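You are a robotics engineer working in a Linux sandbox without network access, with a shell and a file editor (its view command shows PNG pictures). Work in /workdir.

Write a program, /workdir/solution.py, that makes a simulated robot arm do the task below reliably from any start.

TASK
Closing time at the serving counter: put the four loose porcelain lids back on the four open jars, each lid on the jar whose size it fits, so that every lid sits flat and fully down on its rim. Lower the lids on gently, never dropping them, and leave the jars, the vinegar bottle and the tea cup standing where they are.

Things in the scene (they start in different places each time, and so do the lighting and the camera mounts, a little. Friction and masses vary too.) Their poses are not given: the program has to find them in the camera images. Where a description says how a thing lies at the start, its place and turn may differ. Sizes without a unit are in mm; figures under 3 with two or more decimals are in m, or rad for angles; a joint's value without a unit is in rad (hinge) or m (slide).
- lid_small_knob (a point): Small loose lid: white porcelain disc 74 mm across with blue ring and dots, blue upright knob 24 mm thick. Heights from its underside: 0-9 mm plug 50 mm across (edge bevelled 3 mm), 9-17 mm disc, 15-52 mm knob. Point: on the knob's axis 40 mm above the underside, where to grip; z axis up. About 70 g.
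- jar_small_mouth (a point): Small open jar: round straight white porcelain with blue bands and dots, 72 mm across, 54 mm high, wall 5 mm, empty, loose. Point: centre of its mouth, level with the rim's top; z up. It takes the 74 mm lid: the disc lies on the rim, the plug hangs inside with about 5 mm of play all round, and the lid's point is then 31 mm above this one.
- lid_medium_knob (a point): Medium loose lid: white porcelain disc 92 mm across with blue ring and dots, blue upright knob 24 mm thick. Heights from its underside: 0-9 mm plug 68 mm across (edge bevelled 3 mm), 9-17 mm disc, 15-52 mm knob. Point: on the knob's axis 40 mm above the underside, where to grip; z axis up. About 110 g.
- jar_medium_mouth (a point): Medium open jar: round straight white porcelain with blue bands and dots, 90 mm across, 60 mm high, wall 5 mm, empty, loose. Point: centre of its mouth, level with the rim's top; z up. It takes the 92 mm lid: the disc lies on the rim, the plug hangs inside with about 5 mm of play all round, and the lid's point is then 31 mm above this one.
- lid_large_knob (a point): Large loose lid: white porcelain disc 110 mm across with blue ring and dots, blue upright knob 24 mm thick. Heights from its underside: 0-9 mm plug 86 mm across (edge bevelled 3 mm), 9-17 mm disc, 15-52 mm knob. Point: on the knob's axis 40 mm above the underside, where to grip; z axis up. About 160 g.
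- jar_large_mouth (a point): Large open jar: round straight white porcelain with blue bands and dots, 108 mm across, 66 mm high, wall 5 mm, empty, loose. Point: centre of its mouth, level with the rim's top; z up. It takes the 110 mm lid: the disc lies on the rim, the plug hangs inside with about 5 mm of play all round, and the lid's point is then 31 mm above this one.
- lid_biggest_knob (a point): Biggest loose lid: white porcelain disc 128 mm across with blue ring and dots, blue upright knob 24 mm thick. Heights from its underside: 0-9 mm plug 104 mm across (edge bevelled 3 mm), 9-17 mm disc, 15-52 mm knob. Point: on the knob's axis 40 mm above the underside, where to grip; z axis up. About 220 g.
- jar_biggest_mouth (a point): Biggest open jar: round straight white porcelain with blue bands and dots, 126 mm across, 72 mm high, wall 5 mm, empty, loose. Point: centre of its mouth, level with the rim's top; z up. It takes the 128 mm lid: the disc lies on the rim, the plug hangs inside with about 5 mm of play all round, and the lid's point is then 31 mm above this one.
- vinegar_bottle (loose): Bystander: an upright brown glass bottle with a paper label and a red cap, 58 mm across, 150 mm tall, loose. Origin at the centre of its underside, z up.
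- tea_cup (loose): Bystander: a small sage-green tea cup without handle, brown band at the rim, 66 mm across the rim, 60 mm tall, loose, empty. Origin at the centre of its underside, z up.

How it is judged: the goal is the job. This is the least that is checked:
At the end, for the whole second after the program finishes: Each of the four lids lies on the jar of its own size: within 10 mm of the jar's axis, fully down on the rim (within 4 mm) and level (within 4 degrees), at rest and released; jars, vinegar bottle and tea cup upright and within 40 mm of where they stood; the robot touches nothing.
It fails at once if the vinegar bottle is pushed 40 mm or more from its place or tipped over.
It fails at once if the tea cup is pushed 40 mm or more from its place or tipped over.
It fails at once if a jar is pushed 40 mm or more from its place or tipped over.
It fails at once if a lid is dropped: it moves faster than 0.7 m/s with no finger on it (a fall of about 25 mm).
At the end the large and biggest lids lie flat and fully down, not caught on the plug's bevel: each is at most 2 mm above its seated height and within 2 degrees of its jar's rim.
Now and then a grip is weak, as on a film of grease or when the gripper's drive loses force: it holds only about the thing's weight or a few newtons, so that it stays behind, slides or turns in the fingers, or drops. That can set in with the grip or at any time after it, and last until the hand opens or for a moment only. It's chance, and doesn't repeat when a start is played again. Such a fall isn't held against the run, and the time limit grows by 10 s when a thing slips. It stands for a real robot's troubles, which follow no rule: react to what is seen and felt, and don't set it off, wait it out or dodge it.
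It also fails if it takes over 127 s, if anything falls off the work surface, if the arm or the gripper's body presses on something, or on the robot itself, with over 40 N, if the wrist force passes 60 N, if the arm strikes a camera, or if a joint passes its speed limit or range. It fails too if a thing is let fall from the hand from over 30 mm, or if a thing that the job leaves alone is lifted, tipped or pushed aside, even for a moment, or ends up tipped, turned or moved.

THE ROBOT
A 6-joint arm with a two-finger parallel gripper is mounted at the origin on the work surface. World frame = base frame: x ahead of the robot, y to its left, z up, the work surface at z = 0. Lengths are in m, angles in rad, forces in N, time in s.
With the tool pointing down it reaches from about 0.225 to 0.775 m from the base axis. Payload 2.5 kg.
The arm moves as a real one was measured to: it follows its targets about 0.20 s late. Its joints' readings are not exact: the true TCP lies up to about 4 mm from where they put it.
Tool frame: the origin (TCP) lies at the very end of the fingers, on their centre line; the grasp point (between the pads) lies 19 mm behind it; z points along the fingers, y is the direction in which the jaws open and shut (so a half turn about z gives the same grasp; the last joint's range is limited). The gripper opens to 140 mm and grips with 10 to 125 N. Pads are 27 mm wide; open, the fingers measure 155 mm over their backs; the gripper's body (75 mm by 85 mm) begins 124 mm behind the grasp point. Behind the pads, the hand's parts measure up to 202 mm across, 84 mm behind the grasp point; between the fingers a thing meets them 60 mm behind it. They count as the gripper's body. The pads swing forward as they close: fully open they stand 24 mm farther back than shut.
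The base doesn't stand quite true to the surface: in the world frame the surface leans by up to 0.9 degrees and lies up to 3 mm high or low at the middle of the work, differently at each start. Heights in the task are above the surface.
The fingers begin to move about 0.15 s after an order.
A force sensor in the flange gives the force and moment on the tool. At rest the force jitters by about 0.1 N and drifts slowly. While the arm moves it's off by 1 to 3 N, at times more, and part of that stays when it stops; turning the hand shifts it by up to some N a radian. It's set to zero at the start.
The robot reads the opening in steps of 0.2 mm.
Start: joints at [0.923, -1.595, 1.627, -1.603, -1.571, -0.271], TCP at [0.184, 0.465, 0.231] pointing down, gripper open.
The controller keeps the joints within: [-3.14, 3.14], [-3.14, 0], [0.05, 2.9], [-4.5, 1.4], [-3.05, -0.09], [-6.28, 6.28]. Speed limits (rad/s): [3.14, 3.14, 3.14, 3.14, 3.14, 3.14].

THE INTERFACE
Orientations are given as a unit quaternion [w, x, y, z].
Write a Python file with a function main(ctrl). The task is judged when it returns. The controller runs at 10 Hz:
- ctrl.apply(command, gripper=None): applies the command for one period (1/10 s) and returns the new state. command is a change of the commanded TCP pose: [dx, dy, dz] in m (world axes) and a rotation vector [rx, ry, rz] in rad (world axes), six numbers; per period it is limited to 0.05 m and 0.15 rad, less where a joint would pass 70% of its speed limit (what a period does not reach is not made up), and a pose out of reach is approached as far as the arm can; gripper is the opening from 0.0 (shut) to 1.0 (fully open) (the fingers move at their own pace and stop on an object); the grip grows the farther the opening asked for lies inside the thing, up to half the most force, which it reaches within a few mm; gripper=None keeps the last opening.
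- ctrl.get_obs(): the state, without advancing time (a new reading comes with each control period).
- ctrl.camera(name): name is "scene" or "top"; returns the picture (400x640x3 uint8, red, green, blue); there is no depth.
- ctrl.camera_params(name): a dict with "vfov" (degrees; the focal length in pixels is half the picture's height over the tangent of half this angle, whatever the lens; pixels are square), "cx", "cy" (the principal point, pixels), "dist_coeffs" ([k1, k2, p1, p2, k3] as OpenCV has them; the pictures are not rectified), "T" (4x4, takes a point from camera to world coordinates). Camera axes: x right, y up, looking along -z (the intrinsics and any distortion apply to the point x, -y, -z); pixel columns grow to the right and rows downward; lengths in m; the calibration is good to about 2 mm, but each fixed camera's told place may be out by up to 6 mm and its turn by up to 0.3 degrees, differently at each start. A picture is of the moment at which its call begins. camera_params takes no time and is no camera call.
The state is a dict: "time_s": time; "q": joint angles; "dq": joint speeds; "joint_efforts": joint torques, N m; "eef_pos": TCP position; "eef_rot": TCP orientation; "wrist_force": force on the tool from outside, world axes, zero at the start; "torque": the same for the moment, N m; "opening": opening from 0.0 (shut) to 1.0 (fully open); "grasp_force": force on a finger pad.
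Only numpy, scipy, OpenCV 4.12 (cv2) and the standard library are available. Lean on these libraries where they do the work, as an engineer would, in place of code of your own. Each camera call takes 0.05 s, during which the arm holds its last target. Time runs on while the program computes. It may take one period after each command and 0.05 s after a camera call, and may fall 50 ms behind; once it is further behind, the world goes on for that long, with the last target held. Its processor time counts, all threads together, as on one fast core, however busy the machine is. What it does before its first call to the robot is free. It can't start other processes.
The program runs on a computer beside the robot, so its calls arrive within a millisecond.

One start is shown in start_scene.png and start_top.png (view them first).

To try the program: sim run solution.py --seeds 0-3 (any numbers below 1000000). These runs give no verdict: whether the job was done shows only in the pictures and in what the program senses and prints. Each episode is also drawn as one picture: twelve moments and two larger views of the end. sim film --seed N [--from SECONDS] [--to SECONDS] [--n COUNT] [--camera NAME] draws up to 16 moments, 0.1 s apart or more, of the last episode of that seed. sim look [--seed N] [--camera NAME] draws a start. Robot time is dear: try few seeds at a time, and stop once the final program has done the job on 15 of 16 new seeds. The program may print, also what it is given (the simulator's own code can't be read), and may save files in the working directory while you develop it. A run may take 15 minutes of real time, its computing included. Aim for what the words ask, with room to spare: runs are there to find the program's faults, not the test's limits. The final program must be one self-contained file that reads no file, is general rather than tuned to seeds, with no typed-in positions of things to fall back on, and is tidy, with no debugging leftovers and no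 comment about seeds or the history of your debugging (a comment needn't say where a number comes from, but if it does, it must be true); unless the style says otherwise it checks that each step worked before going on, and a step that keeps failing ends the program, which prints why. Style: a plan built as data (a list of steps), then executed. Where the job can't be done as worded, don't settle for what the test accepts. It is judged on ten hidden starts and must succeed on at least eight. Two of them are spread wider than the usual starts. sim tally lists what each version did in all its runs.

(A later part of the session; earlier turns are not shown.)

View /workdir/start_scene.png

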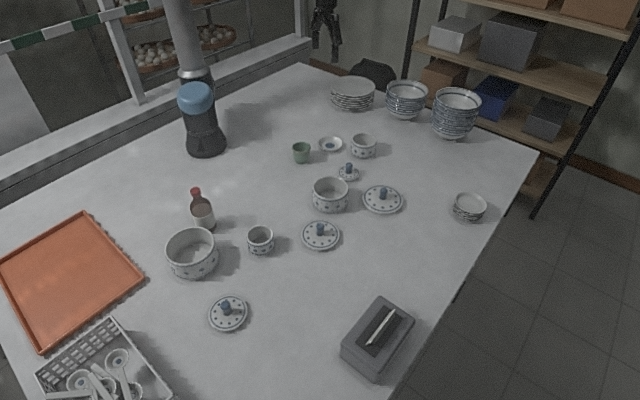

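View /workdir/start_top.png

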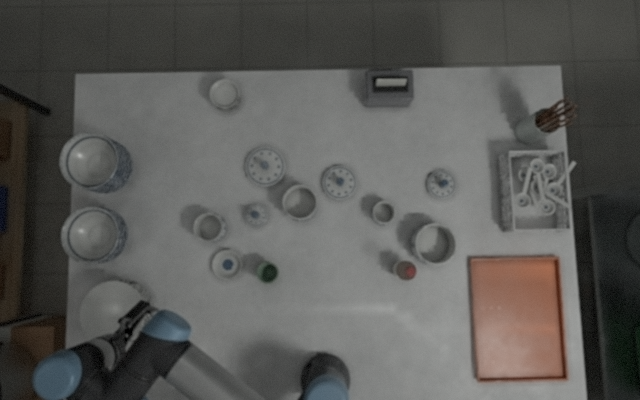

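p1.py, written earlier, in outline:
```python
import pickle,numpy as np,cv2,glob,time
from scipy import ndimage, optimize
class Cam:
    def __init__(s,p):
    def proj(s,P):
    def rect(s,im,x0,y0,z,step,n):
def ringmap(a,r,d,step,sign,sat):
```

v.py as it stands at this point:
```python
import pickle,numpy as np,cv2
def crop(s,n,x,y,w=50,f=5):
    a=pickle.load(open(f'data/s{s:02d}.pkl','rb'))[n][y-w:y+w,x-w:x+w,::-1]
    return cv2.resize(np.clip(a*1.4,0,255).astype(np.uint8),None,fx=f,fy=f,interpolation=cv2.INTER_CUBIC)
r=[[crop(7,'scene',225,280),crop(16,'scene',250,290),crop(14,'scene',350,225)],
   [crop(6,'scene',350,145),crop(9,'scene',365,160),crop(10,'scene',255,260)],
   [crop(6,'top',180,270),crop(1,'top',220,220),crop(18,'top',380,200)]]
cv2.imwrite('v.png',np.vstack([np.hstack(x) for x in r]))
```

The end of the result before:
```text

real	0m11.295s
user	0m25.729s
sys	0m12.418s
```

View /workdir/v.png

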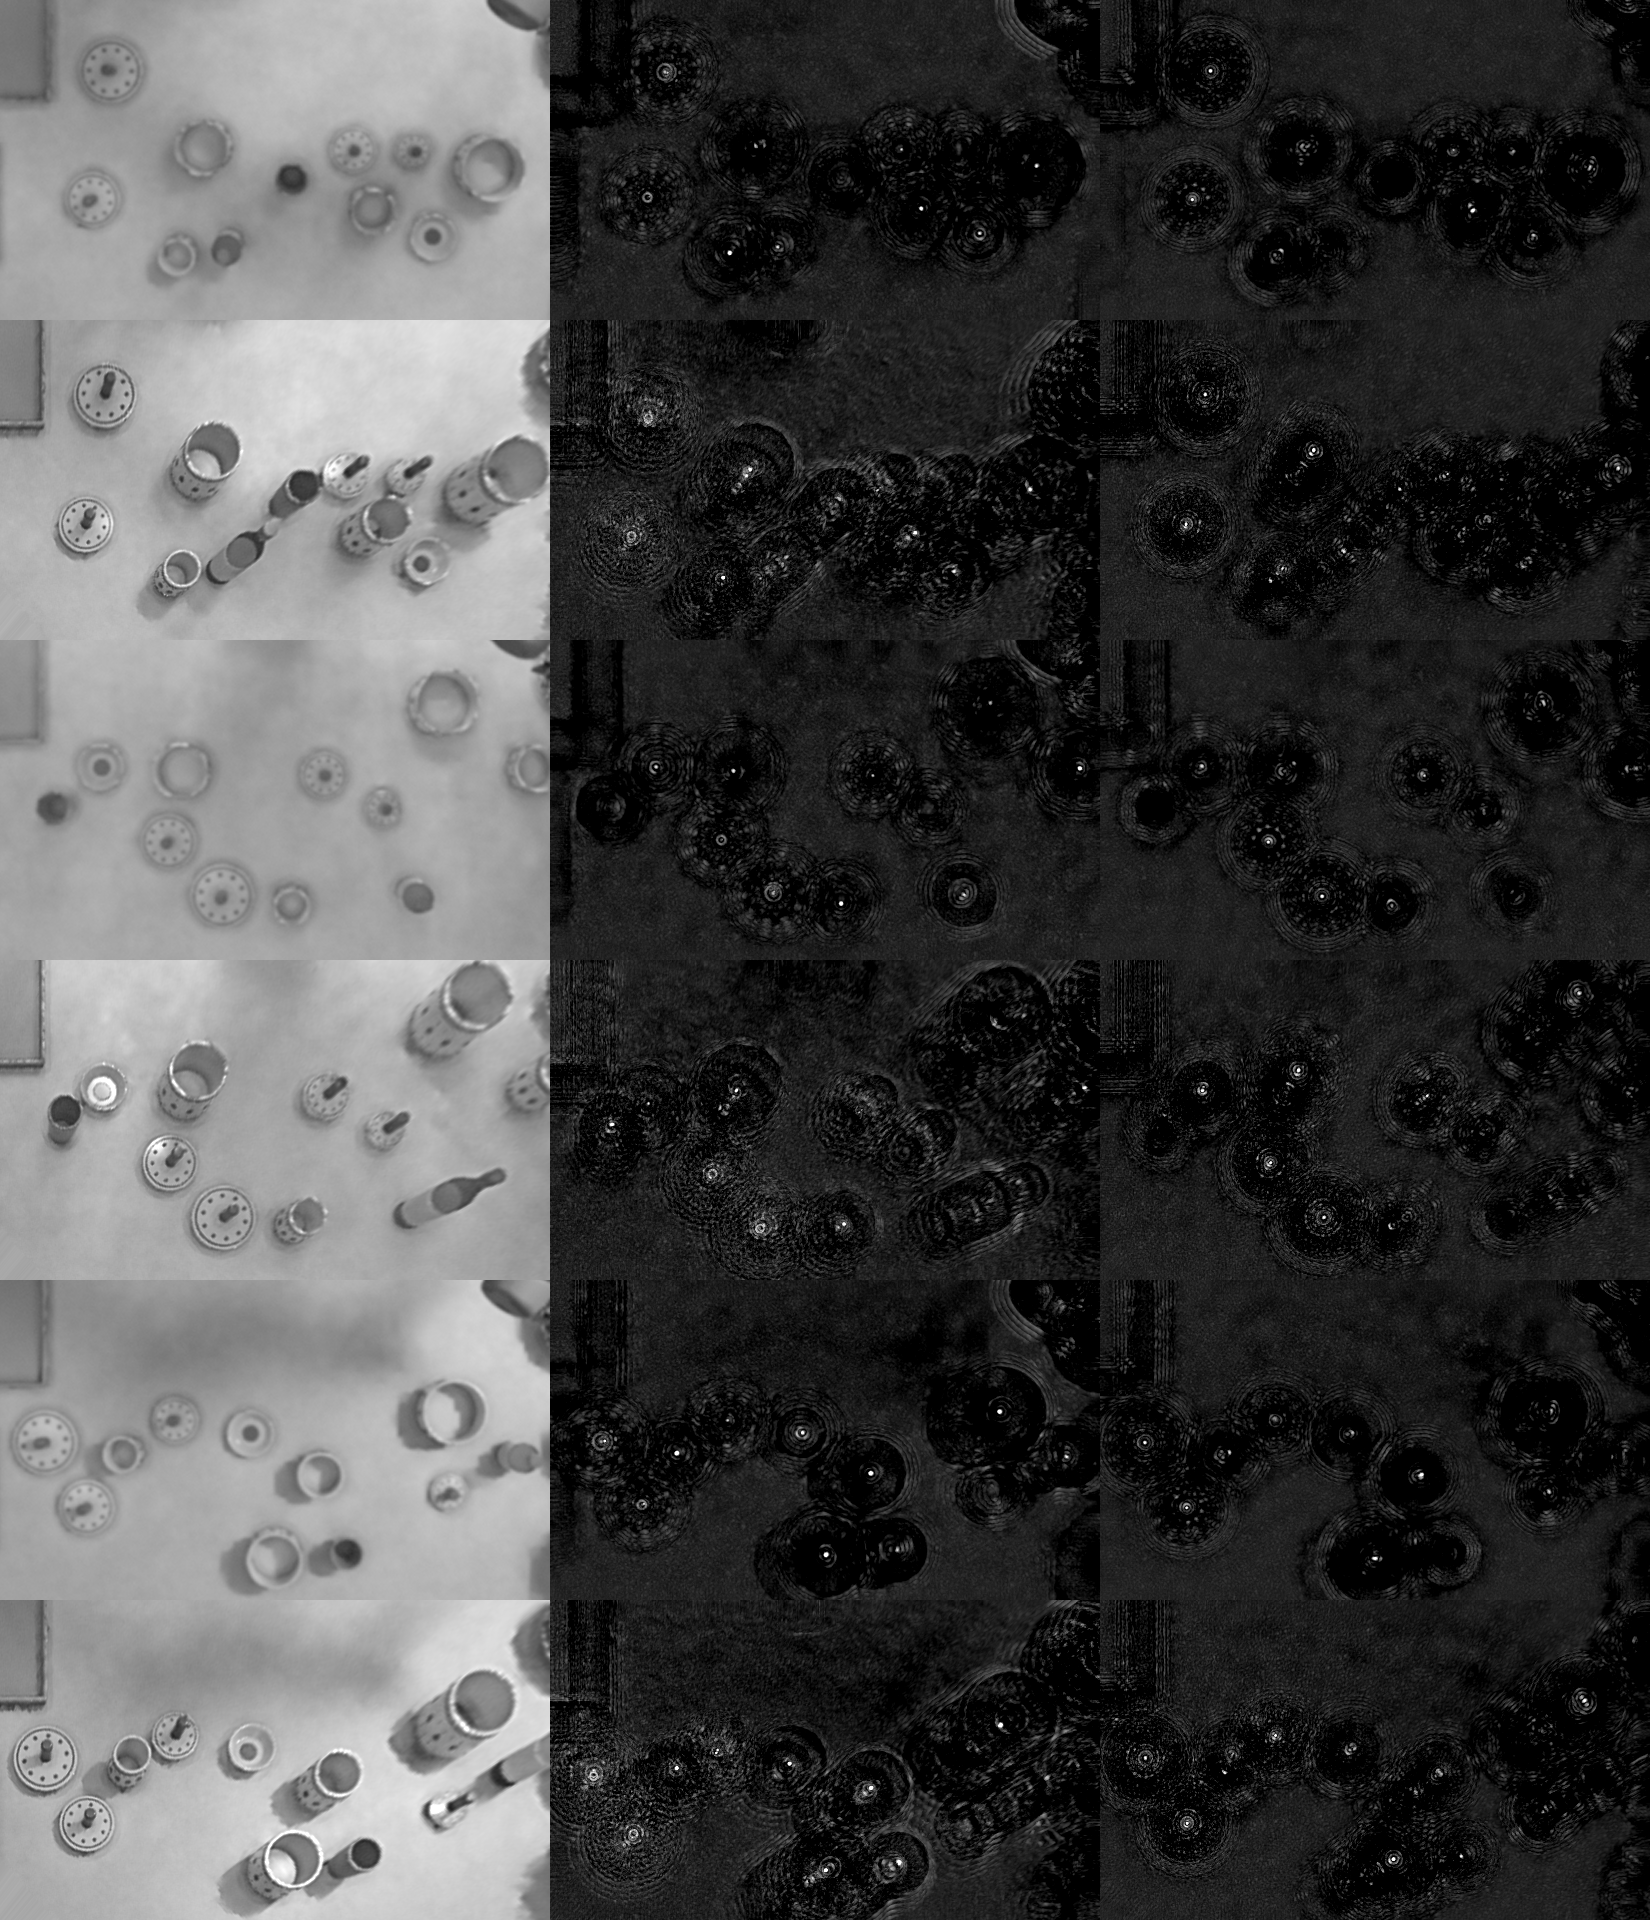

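```bash
cd /workdir; cat > v.py <<'E'
from p1 import *
rows=[]
for s in (0,6,9,18):
    d=pickle.load(open(f'data/s{s:02d}.pkl','rb'));r=[]
    for n in ('top','scene'):
        a=np.log(d[n]+8); b=a[...,2]-a[...,0]; b-=np.median(b[150:300,200:450])
        r.append(b*500+60)
    rows.append(np.hstack(r))
cv2.imwrite('v.png',np.clip(np.vstack(rows),0,255).astype(np.uint8))
E
python3 v.py
```

View /workdir/v.png

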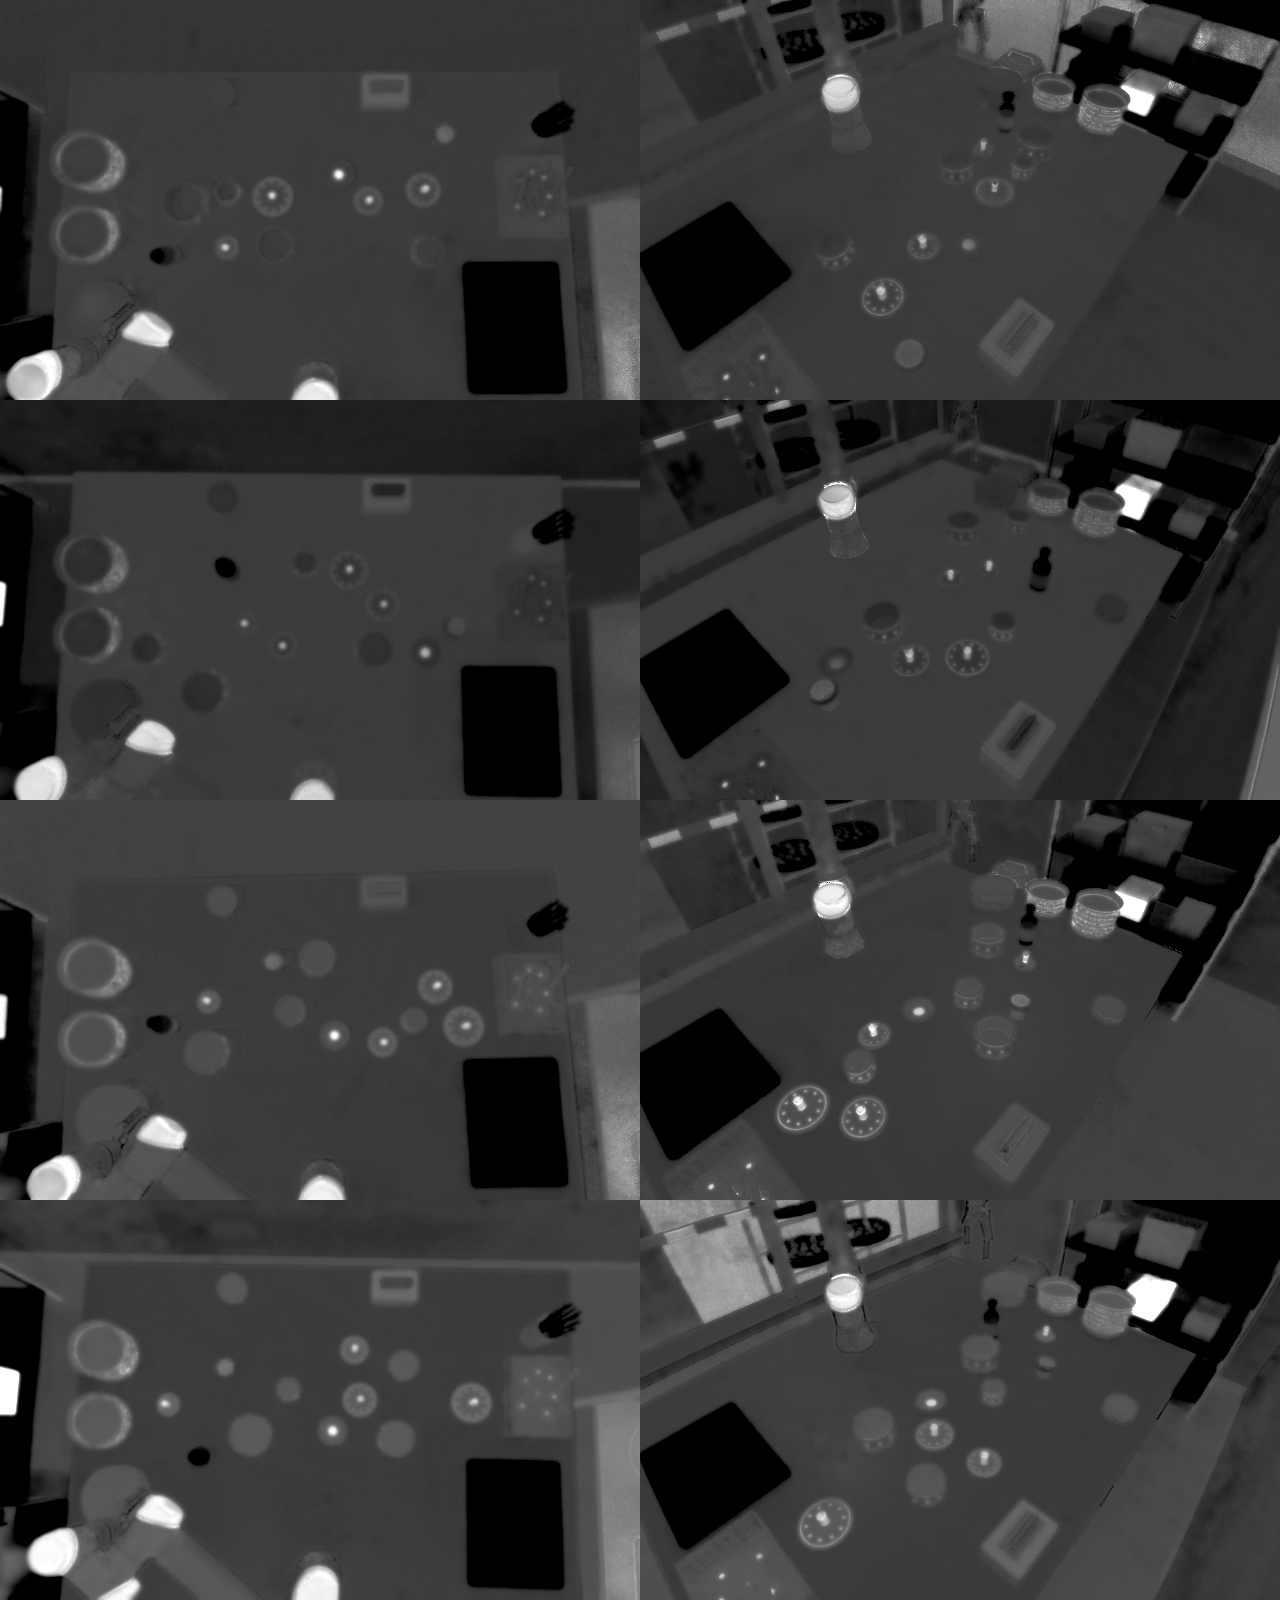

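```bash
cd /workdir; cat > v.py <<'E'
from p1 import *
rows=[]
for s,x,y in ((16,.58,-.19),(9,.43,-.46),(14,.49,-.42),(12,.54,-.31)):
    d=pickle.load(open(f'data/s{s:02d}.pkl','rb'));r=[]
    for n in ('top','scene'):
        c=Cam(d['p'][n]); r.append(c.rect(d[n],x-.12,y-.12,.016,.0005,(480,480))[...,::-1]*1.4)
    rows.append(np.vstack(r))
cv2.imwrite('v.png',np.clip(np.hstack(rows),0,255).astype(np.uint8))
E
python3 v.py
```

View /workdir/v.png

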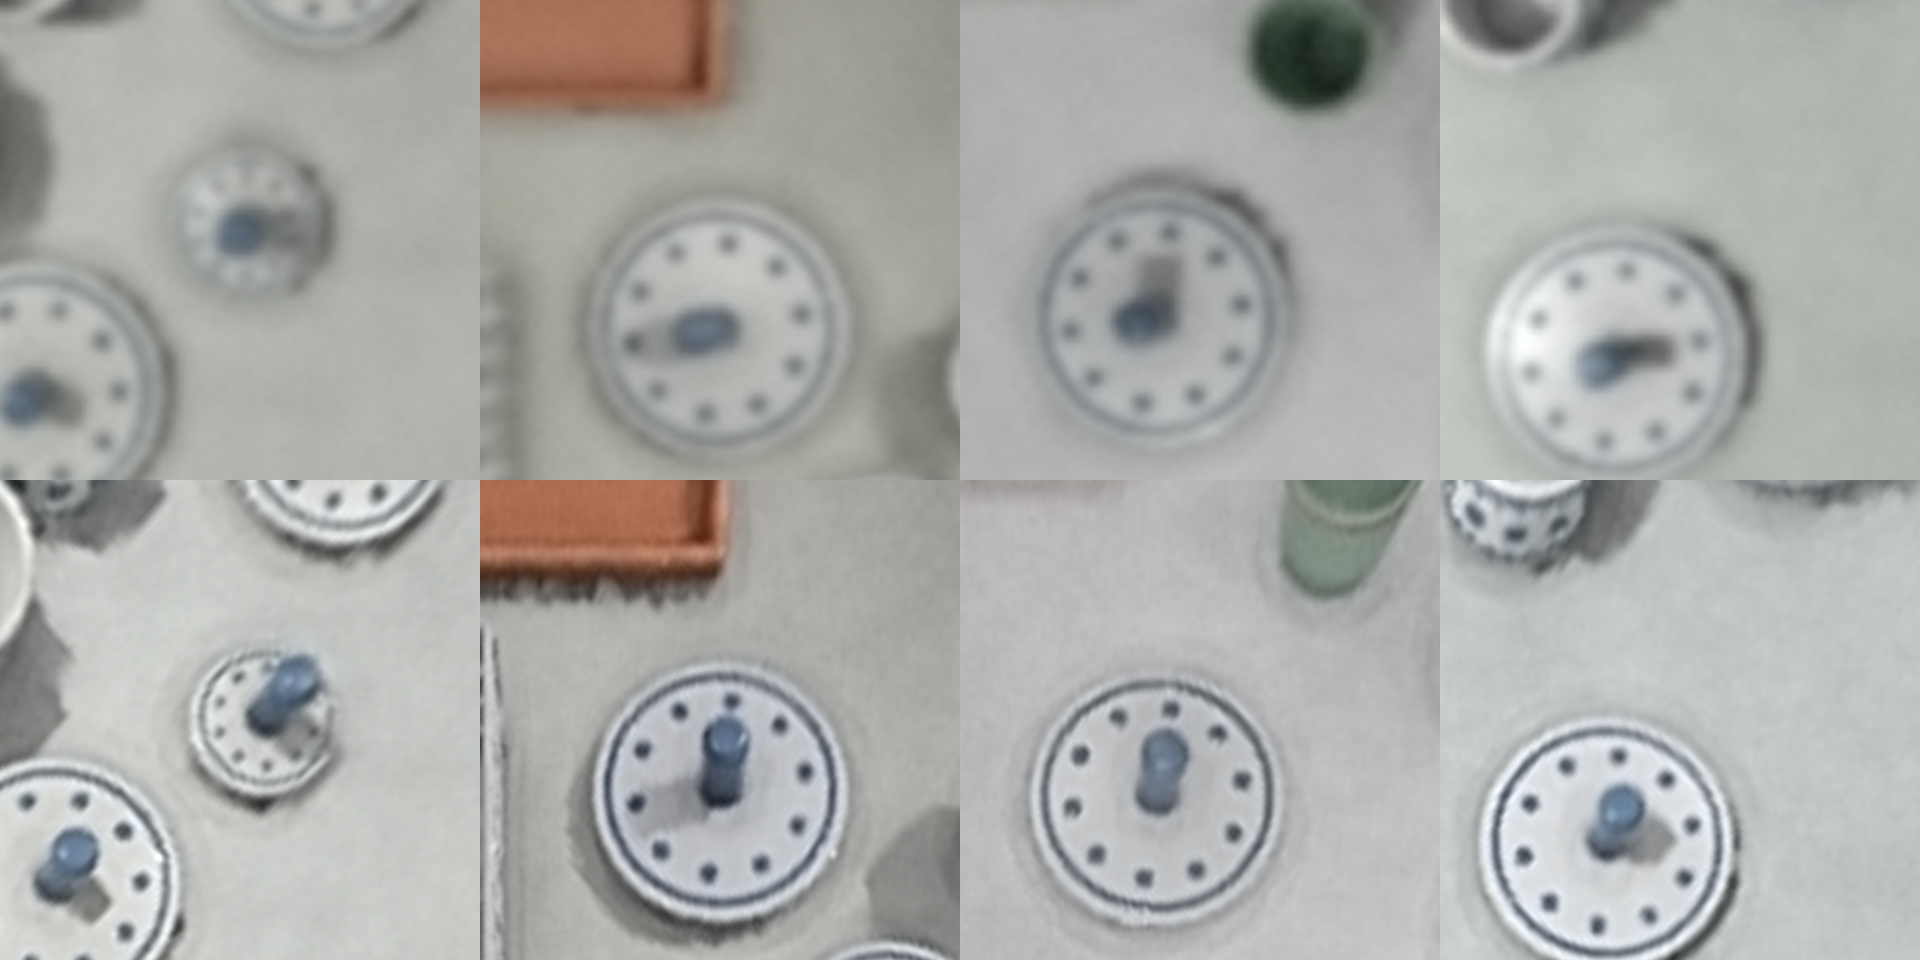

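```bash
cd /workdir; cat > per.py <<'E'
from dataclasses import dataclass
import cv2
import numpy as np
from scipy import ndimage, optimize
from scipy.spatial.transform import Rotation
cv2.setNumThreads(1)

SIZES = ("small", "medium", "large", "biggest")
DISC_BOTTOM, DISC_TOP, KNOB_TOP, KNOB_RADIUS, WALL = 0.009, 0.017, 0.052, 0.012, 0.005
G=dict(ring=.875,ringw=.025,ringz=.0165,dot=.67,dotr=.06,dotz=.017,side=.9,knobr=.0115,knobt=.051,kn=.45,deco=.4,table=.92,
       band=.88,bandw=.025,band2=.1,band2w=.02,outer=.85,inner=.72,floor=.85,rim=1.05,mid=.8,rimz=0.,rimo=0.,rimi=0.,blur_top=1.3,blur_scene=.5,jt=.92,sat=.15)

@dataclass(frozen=True)
class Part:
    kind: str
    size: str
    radius: float
    height: float
    def __str__(self): return f"{self.size} {self.kind}"

LIDS = [Part("lid", s, r, DISC_TOP) for s, r in zip(SIZES, (0.037, 0.046, 0.055, 0.064))]
JARS = [Part("jar", s, r, h) for s, r, h in zip(SIZES, (0.036, 0.045, 0.054, 0.063), (0.054, 0.060, 0.066, 0.072))]
PARTS = LIDS + JARS
UP=np.array([0,0,1.])

def circle(centre, radius, n=40, phase=0.0):
    t = phase + np.arange(n) * 2 * np.pi / n
    return centre + radius * np.column_stack([np.cos(t), np.sin(t), np.zeros(n)])

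class Camera:
    def __init__(self, name, params):
        self.name=name
        f = 200 / np.tan(np.radians(params["vfov"]) / 2)
        self.K = np.array([[f, 0, params["cx"]], [0, f, params["cy"]], [0, 0, 1]])
        self.dist = np.asarray(params["dist_coeffs"], float)
        T=np.asarray(params["T"])
        self.told = T[:3, 3], (T[:3, :3] * [1, -1, -1]).T
        self.correct(np.zeros(6))
    def correct(self, d):
        self.pos = self.told[0] + d[:3]
        self.R = cv2.Rodrigues(d[3:])[0] @ self.told[1]
    def project(self, pts):
        local = (np.reshape(pts,(-1,3)) - self.pos) @ self.R.T
        return cv2.projectPoints(local, np.zeros(3), np.zeros(3), self.K, self.dist)[0].reshape(np.shape(pts)[:-1]+(2,))
    def ray(self,pixel):
        u = cv2.undistortPoints(np.reshape(pixel, (1, 1, 2)).astype(float), self.K, self.dist).ravel()
        return self.R.T @ np.append(u, 1)
    def at_height(self, pixel, z):
        ray=self.ray(pixel)
        return self.pos + ray * (z - self.pos[2]) / ray[2]
    def rectify(self, im, z):
        H = self.R @ np.column_stack([[0, CELL, 0], [CELL, 0, 0], np.append(GRID_ORIGIN, z) - self.pos])
        m = cv2.initUndistortRectifyMap(self.K, self.dist, np.linalg.inv(H), np.eye(3), GRID_SHAPE[::-1], cv2.CV_32FC1)
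        return cv2.remap(im, *m, cv2.INTER_LINEAR, borderMode=cv2.BORDER_REPLICATE)
CELL=.003; GRID_ORIGIN=np.array([0.,-.75]); GRID_SHAPE=(300,500)
GRID=GRID_ORIGIN+CELL*np.moveaxis(np.indices(GRID_SHAPE),0,-1)

def features(rgb):
    log = np.log(rgb + 8.0)
    grey, blue = log.mean(2), log[..., 2] - log[..., 0]
    detail = cv2.GaussianBlur(grey, (0, 0), 0.6) - cv2.GaussianBlur(grey, (0, 0), 2.0)
    blue = cv2.GaussianBlur(blue, (0, 0), 0.7) - cv2.GaussianBlur(blue, (0, 0), 4.0)
    return np.dstack([np.tanh(detail / G['sat']), np.tanh(blue / 0.2)]).astype(np.float32)

def render(cam, part, centre, phase=None):
    S=4
    R=part.radius
    ring=lambda r,z: cam.project(circle(centre+UP*(z-part.height),r))
    white=lambda v: (150*v,)*3
    blue=lambda v: (150*v*.72,150*v,150*v*1.35)
    if part.kind=='lid':
        layers=[(np.vstack([ring(R,DISC_BOTTOM+.002),ring(R,DISC_TOP-.003)]),white(G['side'])),(ring(R-.001,DISC_TOP-.002),white(1)),
          (ring(R*(G['ring']+G['ringw']),G['ringz']),blue(G['deco'])),(ring(R*(G['ring']-G['ringw']),G['ringz']),white(1))]
        if phase is None:
            layers+=[(ring(R*(G['dot']+.04),G['dotz']),(128,132,138)),(ring(R*(G['dot']-.04),G['dotz']),white(1))]
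        else:
            layers+=[(cam.project(circle(c,R*G['dotr'],10)),blue(G['deco'])) for c in circle(centre+UP*(G['dotz']-DISC_TOP),R*G['dot'],10,phase)]
        layers.append((np.vstack([ring(G['knobr']-.001,DISC_TOP),ring(G['knobr'],G['knobt']-.002)]),blue(G['kn'])))
        bg=G['table']
    else:
        H=part.height
        lv=[(0,white(G['outer'])),(G['band2']-G['band2w'],blue(G['deco'])),(G['band2']+G['band2w'],white(G['outer'])),(.38,(150*G['mid']*.97,150*G['mid'],150*G['mid']*1.05)),(.54,white(G['outer'])),(G['band']-G['bandw'],blue(G['deco'])),(G['band']+G['bandw'],white(G['outer']))]
        top=ring(R,H-.001)
        layers=[(np.vstack([ring(R,H*f),top]),c) for f,c in lv]
        layers.append((ring(R+G['rimo'],H+G['rimz']),white(G['rim'])))
        mouth=ring(R-WALL+G['rimi'],H+G['rimz'])
        layers.append((mouth,white(G['inner'])))
        area,floor=cv2.intersectConvexConvex(mouth.astype(np.float32),ring(R-WALL-.003,WALL).astype(np.float32))
        if area>1: layers.append((floor.reshape(-1,2),white(G['floor'])))
        bg=G['jt']
    allp=np.vstack([p for p,_ in layers]); lo=np.floor(allp.min(0)).astype(int)-3; w,h=np.ceil(allp.max(0)).astype(int)+4-lo
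    im=np.zeros((h*S,w*S,4),np.uint8); im[...,:3]=150*bg
    for p,c in layers:
        cv2.fillConvexPoly(im,cv2.convexHull(np.round(((p-lo+.5)*S-.5)*16).astype(np.int32)),(*c,255),cv2.LINE_8,4)
    im=cv2.resize(im,(w,h),interpolation=cv2.INTER_AREA).astype(np.float32)
    return features(cv2.GaussianBlur(im[...,:3],(0,0),G['blur_'+cam.name])), (cv2.dilate(im[...,3],np.ones((3,3)))>200).astype(np.float32), lo

class View:
    def __init__(self,cam,rgb):
        self.cam=cam; self.rgb=rgb; self.feat=features(rgb)
    def match(self,part,centre,reach,phase=None):
        cam=self.cam
        tpl,mask,lo=render(cam,part,centre,phase)
        h,w=mask.shape
        r=int(np.ceil(reach*cam.K[0,0]/np.linalg.norm(centre-cam.pos)))+1
        win=cv2.warpAffine(self.feat,np.array([[1.,0,r-lo[0]],[0,1,r-lo[1]]]),(w+2*r,h+2*r),flags=cv2.INTER_NEAREST)
        tpl=tpl*mask[...,None]
        num=cv2.matchTemplate(win,tpl,cv2.TM_CCORR)
        den=cv2.matchTemplate((win**2).sum(2),mask,cv2.TM_CCORR)
        s=num/np.sqrt((den+1e-3*mask.sum())*(tpl**2).sum())
        j,i=np.add(cv2.minMaxLoc(s[1:-1,1:-1])[3],1)
        n=s[i-1:i+2,j-1:j+2]
        g=np.array([n[1,2]-n[1,0],n[2,1]-n[0,1]])/2
        xy=(n[2,2]+n[0,0]-n[0,2]-n[2,0])/4
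        Hs=np.array([[n[1,2]+n[1,0]-2*n[1,1],xy],[xy,n[2,1]+n[0,1]-2*n[1,1]]])
        sub=np.clip(-np.linalg.lstsq(Hs,g,rcond=None)[0],-.7,.7)
        return float(n[1,1]), cam.project(centre)+[j-r,i-r]+sub
    def phase(self,part,centre):
        p=self.cam.project(circle(centre,part.radius*G['dot'],80))
        v=ndimage.map_coordinates(self.feat[...,0],p.T[::-1],order=1)
        return -np.angle(-np.fft.rfft(v)[10])/10
    def fit(self,part,centre,reach,rounds=3):
        phase=None
        for k in range(rounds):
            score,pixel=self.match(part,centre,reach if k==0 else .003,phase)
            centre=self.cam.at_height(pixel,centre[2])
            if part.kind=='lid': phase=self.phase(part,centre)
        return score,pixel,centre

def candidates(top):
    best=np.zeros(GRID_SHAPE,np.float32)
    d=np.hypot(*(np.indices((61,61))-30))*CELL
    for j in JARS:
        k=np.exp(-.5*((d-j.radius+WALL/2)/.003)**2); k2=np.exp(-.5*((d-j.radius+WALL*2)/.003)**2)
        best=np.maximum(best,cv2.filter2D(top.cam.rectify(top.feat[...,0],j.height),-1,k/k.sum()-k2/k2.sum()))
    blue=cv2.GaussianBlur(top.cam.rectify(top.feat[...,1],.035),(0,0),2)
    r=np.linalg.norm(GRID,axis=2); ok=(r>.2)&(r<.8)&(GRID[...,0]>.08)&(np.abs(GRID[...,1])<.66)
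    out=[]
    for m,n,parts in ((blue,10,LIDS),(best,20,JARS)):
        pk=(m==ndimage.maximum_filter(m,15))&ok
        out+=[(xy,parts) for xy in GRID[pk][np.argsort(-m[pk])[:n]]]
    return out

def detect(top,scene,verbose=False):
    hyp=[]
    for xy,parts in candidates(top):
        for part in parts:
            s,px,c=top.fit(part,np.append(xy,part.height),.012,1)
            if s>.3:
                s,px,c=top.fit(part,c,.003,2)
                s2,px2,c2=scene.fit(part,c,.022,2)
                hyp.append((s+s2,part,c,s,s2,px,px2))
    hyp.sort(key=lambda h:-h[0]); found={}
    for h in hyp:
        if h[1] not in found and all(np.linalg.norm(h[2][:2]-o[2][:2])>.06 for o in found.values()): found[h[1]]=h
    return found,hyp
E
cat > t1.py <<'E'
from per import *
import pickle,glob,time
res={};ims=[]
for f in sorted(glob.glob('data/s*.pkl')):
    d=pickle.load(open(f,'rb')); t=time.process_time()
    V=[View(Camera(n,d['p'][n]),d[n]) for n in ('top','scene')]
    found,hyp=detect(*V); t=time.process_time()-t
    o=[]
    for p in PARTS:
        h=found.get(p)
        if not h: o.append('MISSING');continue
        alt=max([g[0] for g in hyp if (g[1]==p)!=(np.linalg.norm(g[2][:2]-h[2][:2])<.04)]+[0])
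        o.append('%.2f/%.2f(%+.2f)'%(h[3],h[4],h[0]-alt))
    print(f[5:8],'%.1fs'%t,*o)
    res[f]={PARTS.index(p):(h[2],h[5],h[6]) for p,h in found.items()}
    im=np.clip(d['top'][...,::-1]*1.4,0,255).astype(np.uint8).copy()
    for p,h in found.items(): cv2.putText(im,p.kind[0]+str(SIZES.index(p.size)),tuple(h[5].astype(int)),0,.5,(0,0,255),1)
    ims.append(im[90:330,120:520])
pickle.dump(res,open('res.pkl','wb'))
cv2.imwrite('v.png',np.vstack([np.hstack(ims[i:i+4]) for i in range(0,20,4)]))
E
export OMP_NUM_THREADS=1 OPENBLAS_NUM_THREADS=1; python3 t1.py
```

View /workdir/v.png

```text
s00 1.4s 0.71/0.58(+0.01) 0.73/0.66(+0.11) 0.71/0.79(+0.41) 0.71/0.50(-0.01) 0.72/0.78(+0.74) 0.67/0.72(+0.46) 0.71/0.79(+0.58) 0.54/0.67(+0.46)
s01 1.5s 0.85/0.75(+0.06) 0.83/0.74(+0.03) 0.79/0.77(+0.23) 0.83/0.83(+0.31) 0.69/0.76(+0.44) 0.62/0.66(+0.38) 0.59/0.75(+0.59) 0.61/0.68(+0.62)
s02 1.2s 0.76/0.76(+0.13) 0.67/0.72(+0.00) 0.73/0.74(+0.33) 0.74/0.79(+0.29) 0.74/0.78(+0.38) 0.64/0.62(+0.36) 0.63/0.68(+0.66) 0.55/0.66(+0.58)
s03 1.2s 0.69/0.67(+0.01) 0.68/0.47(-0.20) 0.47/0.23(-0.43) 0.72/0.77(+0.29) 0.79/0.68(+0.57) 0.73/0.70(+0.58) 0.64/0.48(+0.40) 0.67/0.68(+0.63)
s04 1.1s 0.83/0.77(+0.20) 0.81/0.78(+0.19) 0.60/0.33(-0.29) 0.81/0.80(+0.26) 0.72/0.76(+0.78) 0.63/0.72(+0.46) 0.59/0.70(+0.41) 0.62/0.72(+0.67)
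s05 1.1s 0.81/0.74(+0.26) 0.68/0.59(-0.01) 0.78/0.77(+0.36) 0.74/0.64(+0.24) 0.63/0.76(+0.43) 0.56/0.73(+0.52) 0.59/0.78(+0.72) 0.63/0.67(+0.67)
s06 1.1s 0.78/0.80(+0.13) 0.82/0.79(+0.16) 0.53/0.12(-0.64) 0.80/0.82(+0.42) 0.71/0.66(+0.35) 0.58/0.59(+0.29) 0.64/0.73(+0.53) 0.48/0.64(+0.52)
s07 1.2s 0.69/0.74(+0.07) 0.63/0.74(+0.05) 0.70/0.72(+0.06) 0.73/0.78(+0.31) 0.65/0.57(+0.32) 0.67/0.64(+0.43) 0.62/0.68(+0.55) 0.52/0.61(+0.45)
s08 1.2s 0.78/0.70(+0.11) 0.78/0.75(+0.17) 0.74/0.73(+0.12) 0.76/0.80(+0.42) 0.70/0.70(+0.54) 0.65/0.65(+0.44) 0.63/0.60(+0.41) 0.62/0.58(+0.56)
s09 1.6s 0.59/0.57(-0.17) 0.76/0.74(+0.17) 0.78/0.80(+0.41) 0.79/0.84(+0.37) 0.70/0.74(+0.54) 0.65/0.75(+0.51) 0.61/0.76(+0.56) 0.55/0.70(+0.54)
s10 1.5s 0.77/0.73(+0.17) 0.60/0.23(-0.50) MISSING 0.75/0.72(+0.31) 0.63/0.81(+0.26) 0.53/0.72(+0.41) 0.65/0.75(+0.61) 0.58/0.77(+0.57)
s11 1.2s 0.81/0.77(+0.19) 0.78/0.72(+0.15) 0.81/0.79(+0.20) 0.80/0.74(+0.39) 0.54/0.70(+0.33) 0.67/0.71(+0.47) 0.62/0.54(+0.29) 0.64/0.62(+0.65)
s12 1.1s 0.66/0.74(+0.12) 0.63/0.72(+0.07) 0.63/0.74(+0.16) 0.62/0.78(+0.34) 0.73/0.55(+0.43) 0.65/0.43(+0.35) 0.67/0.52(+0.46) 0.57/0.43(+0.39)
s13 1.1s 0.78/0.79(+0.22) 0.78/0.77(+0.20) 0.74/0.75(+0.28) 0.75/0.76(+0.31) 0.70/0.77(+0.35) 0.73/0.77(+0.79) 0.64/0.70(+0.54) 0.60/0.69(+0.48)
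s14 1.1s 0.72/0.83(+0.21) 0.67/0.84(+0.17) 0.65/0.84(+0.39) 0.75/0.86(+0.39) 0.66/0.58(+0.29) 0.61/0.60(+0.42) 0.66/0.65(+0.53) 0.60/0.65(+0.57)
s15 1.0s 0.75/0.88(+0.14) 0.40/0.29(-0.81) 0.72/0.86(+0.19) 0.71/0.84(+0.39) 0.70/0.65(+0.30) 0.63/0.60(+0.40) 0.65/0.69(+0.51) 0.57/0.54(+0.45)
s16 1.1s 0.71/0.69(+0.02) 0.69/0.73(+0.04) 0.63/0.72(+0.16) 0.72/0.79(+0.42) 0.75/0.65(+0.64) 0.63/0.57(+0.56) 0.65/0.64(+0.65) 0.54/0.56(+0.55)
s17 1.2s 0.63/0.66(+0.10) 0.62/0.58(+0.02) 0.77/0.76(+0.40) 0.75/0.62(+0.19) 0.63/0.72(+0.17) 0.64/0.69(+0.54) 0.62/0.73(+0.56) 0.58/0.65(+0.62)
s18 1.1s 0.80/0.79(+0.11) 0.77/0.74(+0.03) 0.80/0.77(+0.32) 0.81/0.76(+0.38) 0.70/0.65(+0.34) 0.69/0.72(+0.55) 0.56/0.71(+0.40) 0.50/0.54(+0.19)
s19 1.3s 0.63/0.70(-0.10) 0.70/0.79(+0.06) 0.75/0.80(+0.14) 0.72/0.79(+0.28) 0.63/0.66(+0.46) 0.64/0.64(+0.41) 0.55/0.64(+0.32) 0.61/0.62(+0.57)
```

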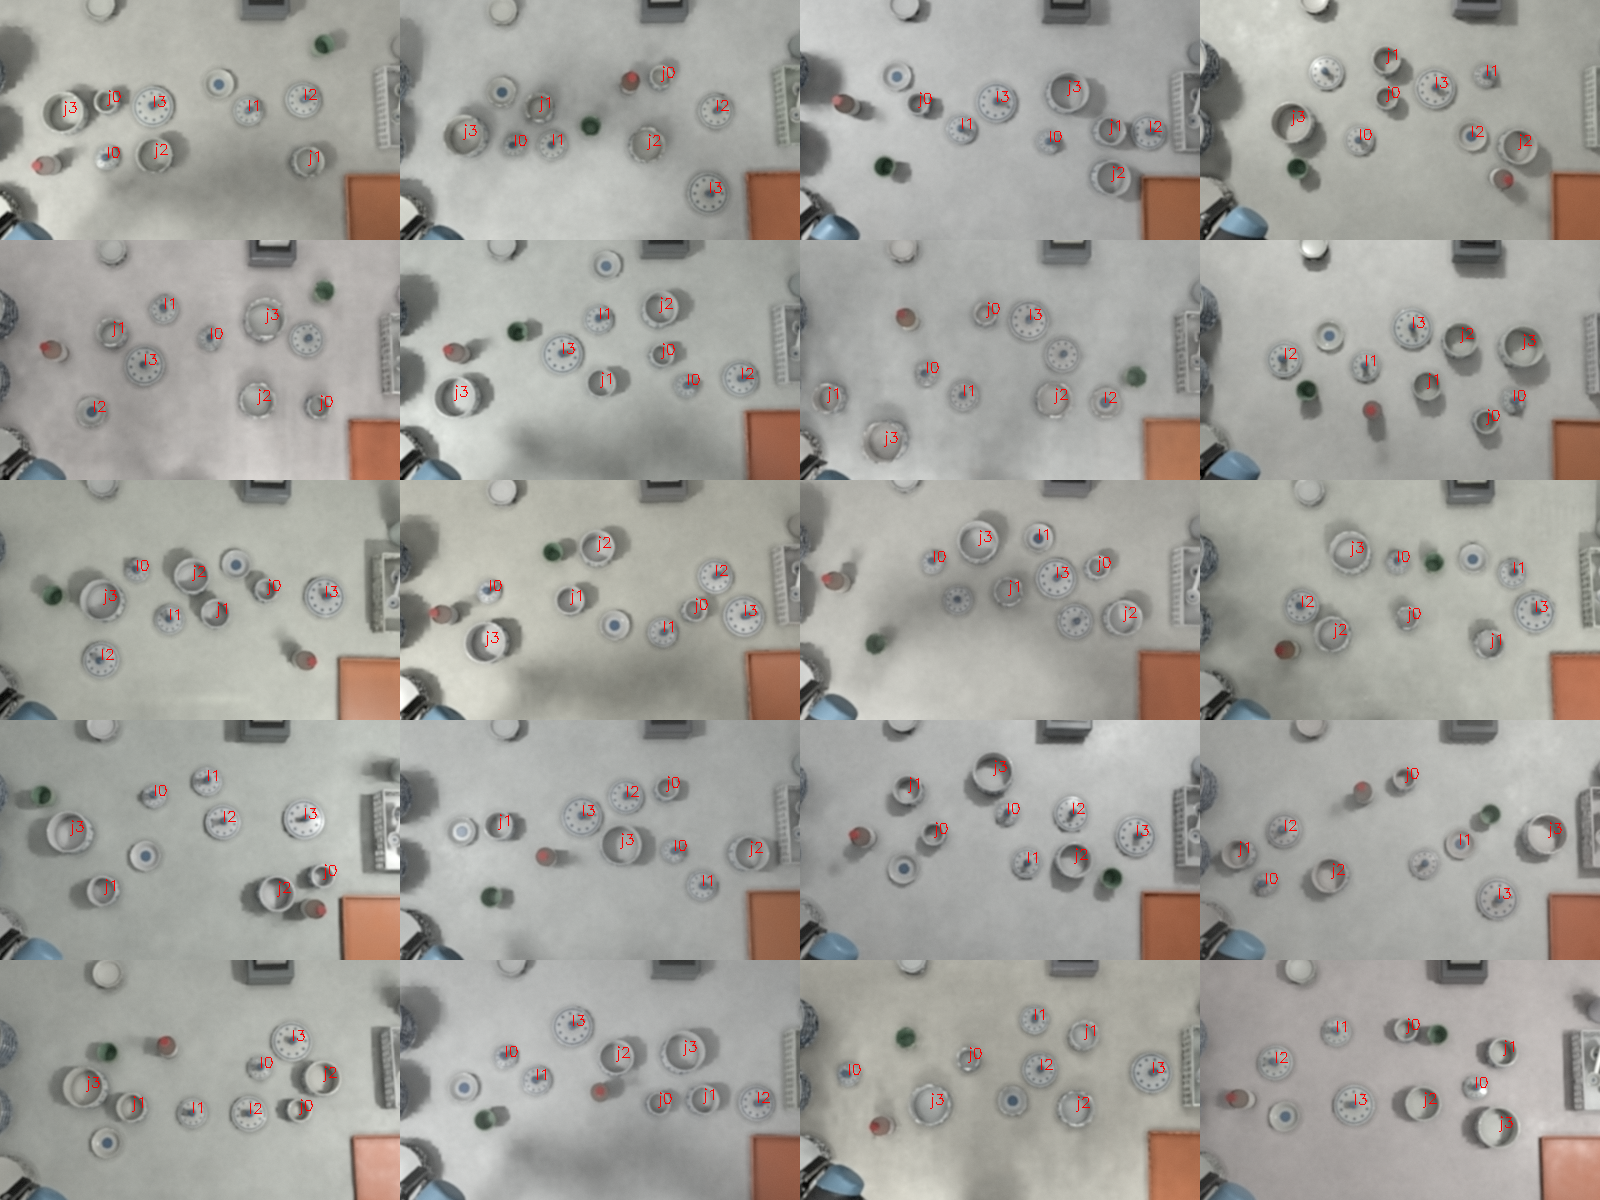

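```bash
cd /workdir; python3 - <<'E'
s=open('per.py').read()
s=s.replace("""    return features(cv2.GaussianBlur(im[...,:3],(0,0),G['blur_'+cam.name])), (cv2.dilate(im[...,3],np.ones((3,3)))>200).astype(np.float32), lo""",
"""    mask=(cv2.dilate(im[...,3],np.ones((3,3)))>200).astype(np.float32)
    if part.kind=='lid':
        kn=np.vstack([ring(.019,DISC_TOP),ring(.019,KNOB_TOP)])
        m=np.ones_like(mask); cv2.fillConvexPoly(m,cv2.convexHull(np.round((kn-lo)*16).astype(np.int32)),G['kw'],cv2.LINE_8,4); mask*=m
    return features(cv2.GaussianBlur(im[...,:3],(0,0),G['blur_'+cam.name])), mask, lo""")
s=s.replace("sat=.15)","sat=.15,kw=.1)")
s=s.replace("""        tpl=tpl*mask[...,None]
        num=cv2.matchTemplate(win,tpl,cv2.TM_CCORR)""","""        num=cv2.matchTemplate(win,tpl*mask[...,None],cv2.TM_CCORR)""").replace("(tpl**2).sum())","(mask[...,None]*tpl**2).sum())")
s=s.replace("((blue,10,LIDS)","((blue,20,LIDS)").replace("s>.3:","s>.25:")
s=s.replace("""    hyp.sort(key=lambda h:-h[0]); found={}
    for h in hyp:
        if h[1] not in found and all(np.linalg.norm(h[2][:2]-o[2][:2])>.06 for o in found.values()): found[h[1]]=h
""","""    hyp.sort(key=lambda h:-h[0]); places=[]
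    for h in hyp:
        near=[p for p in places if np.linalg.norm(p[0]-h[2][:2])<.06]
        if not near: places.append((h[2][:2],{h[1]:h}))
        else: near[0][1].setdefault(h[1],h)
    M=np.array([[p[1].get(part,(0,))[0] for p in places] for part in PARTS])
    found={PARTS[i]:places[j][1][PARTS[i]] for i,j in zip(*optimize.linear_sum_assignment(-M)) if M[i,j]>0}
""")
open('per.py','w').write(s)
E
export OMP_NUM_THREADS=1 OPENBLAS_NUM_THREADS=1; python3 t1.py
```

```text
s00 1.2s 0.37/0.33(-0.15) 0.55/0.58(+0.29) 0.61/0.80(+0.59) 0.66/0.39(+0.43) 0.72/0.78(+0.74) 0.67/0.72(+0.46) 0.71/0.79(+0.58) 0.54/0.67(+0.46)
s01 1.2s 0.67/0.42(+0.21) 0.68/0.47(+0.25) 0.70/0.75(+0.55) 0.81/0.81(+1.01) 0.69/0.76(+0.44) 0.62/0.66(+0.38) 0.59/0.75(+0.59) 0.61/0.68(+0.62)
s02 1.2s 0.47/0.53(+0.22) 0.38/0.47(+0.07) 0.63/0.71(+0.57) 0.70/0.76(+0.90) 0.74/0.78(+0.38) 0.64/0.62(+0.36) 0.63/0.68(+0.66) 0.55/0.66(+0.58)
s03 1.2s 0.46/0.54(+0.17) 0.36/0.39(-0.09) 0.35/0.56(+0.20) 0.67/0.74(+0.75) 0.79/0.68(+0.57) 0.73/0.70(+0.58) 0.64/0.48(+0.40) 0.67/0.68(+0.63)
s04 1.2s 0.61/0.60(+0.31) 0.65/0.65(+0.45) 0.73/0.78(+0.68) 0.80/0.76(+0.98) 0.72/0.76(+0.78) 0.63/0.72(+0.46) 0.59/0.70(+0.41) 0.62/0.72(+0.67)
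s05 1.1s 0.61/0.57(+0.43) 0.39/0.50(+0.14) 0.68/0.75(+0.80) 0.71/0.59(+0.69) 0.63/0.76(+0.43) 0.56/0.73(+0.52) 0.59/0.78(+0.72) 0.63/0.67(+0.67)
s06 1.2s 0.53/0.37(+0.04) 0.68/0.67(+0.47) 0.72/0.73(+0.58) 0.78/0.82(+0.94) 0.71/0.66(+0.35) 0.58/0.59(+0.29) 0.64/0.73(+0.53) 0.48/0.64(+0.51)
s07 1.2s 0.45/0.60(+0.31) 0.36/0.59(+0.21) 0.32/0.59(+0.21) 0.69/0.78(+0.76) 0.65/0.57(+0.32) 0.67/0.64(+0.43) 0.62/0.68(+0.55) 0.52/0.61(+0.45)
s08 1.2s 0.55/0.41(+0.15) 0.65/0.64(+0.47) 0.66/0.58(+0.51) 0.73/0.81(+0.90) 0.70/0.70(+0.54) 0.65/0.65(+0.44) 0.63/0.60(+0.41) 0.62/0.58(+0.55)
s09 1.3s 0.53/0.17(-0.06) 0.50/0.62(+0.33) 0.67/0.80(+0.68) 0.76/0.85(+1.04) 0.70/0.74(+0.54) 0.65/0.75(+0.51) 0.61/0.76(+0.56) 0.55/0.70(+0.54)
s10 1.2s 0.49/0.40(+0.13) 0.68/0.25(+0.13) 0.68/0.71(+0.59) 0.70/0.73(+0.81) 0.63/0.81(+0.26) 0.53/0.72(+0.41) 0.65/0.75(+0.61) 0.58/0.77(+0.57)
s11 1.1s 0.57/0.55(+0.30) 0.60/0.71(+0.48) 0.72/0.67(+0.64) 0.78/0.75(+0.86) 0.54/0.70(+0.33) 0.67/0.71(+0.47) 0.62/0.54(+0.29) 0.64/0.62(+0.65)
s12 1.2s 0.35/0.55(+0.07) 0.31/0.65(+0.14) 0.32/0.72(+0.23) 0.33/0.78(+0.49) 0.73/0.55(+0.43) 0.65/0.43(+0.35) 0.67/0.52(+0.46) 0.57/0.43(+0.39)
s13 1.1s 0.52/0.58(+0.25) 0.64/0.68(+0.47) 0.66/0.70(+0.56) 0.73/0.72(+0.72) 0.70/0.77(+0.35) 0.73/0.77(+0.79) 0.64/0.70(+0.54) 0.60/0.69(+0.48)
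s14 1.2s 0.43/0.77(+0.39) 0.39/0.81(+0.47) 0.34/0.84(+0.52) 0.71/0.87(+1.02) 0.66/0.58(+0.29) 0.61/0.60(+0.42) 0.66/0.65(+0.53) 0.60/0.65(+0.57)
s15 1.2s 0.53/0.67(+0.31) 0.39/0.77(+0.27) 0.70/0.78(+0.71) 0.70/0.82(+0.82) 0.70/0.65(+0.30) 0.63/0.60(+0.40) 0.65/0.69(+0.51) 0.57/0.54(+0.45)
s16 1.1s 0.39/0.54(+0.06) 0.38/0.55(+0.06) 0.36/0.68(+0.20) 0.67/0.80(+0.83) 0.75/0.65(+0.64) 0.63/0.57(+0.52) 0.65/0.64(+0.65) 0.54/0.56(+0.47)
s17 1.2s 0.42/0.34(+0.07) 0.38/0.34(+0.02) 0.69/0.73(+0.71) 0.73/0.58(+0.75) 0.63/0.72(+0.17) 0.64/0.69(+0.54) 0.62/0.73(+0.56) 0.58/0.65(+0.62)
s18 1.2s 0.54/0.47(+0.13) 0.61/0.72(+0.44) 0.74/0.74(+0.73) 0.80/0.75(+0.98) 0.70/0.65(+0.34) 0.69/0.72(+0.55) 0.56/0.71(+0.40) 0.50/0.54(+0.19)
s19 1.2s 0.36/0.56(+0.11) 0.53/0.65(+0.36) 0.65/0.67(+0.51) 0.70/0.74(+0.64) 0.63/0.66(+0.46) 0.64/0.64(+0.41) 0.55/0.64(+0.32) 0.61/0.62(+0.57)
```

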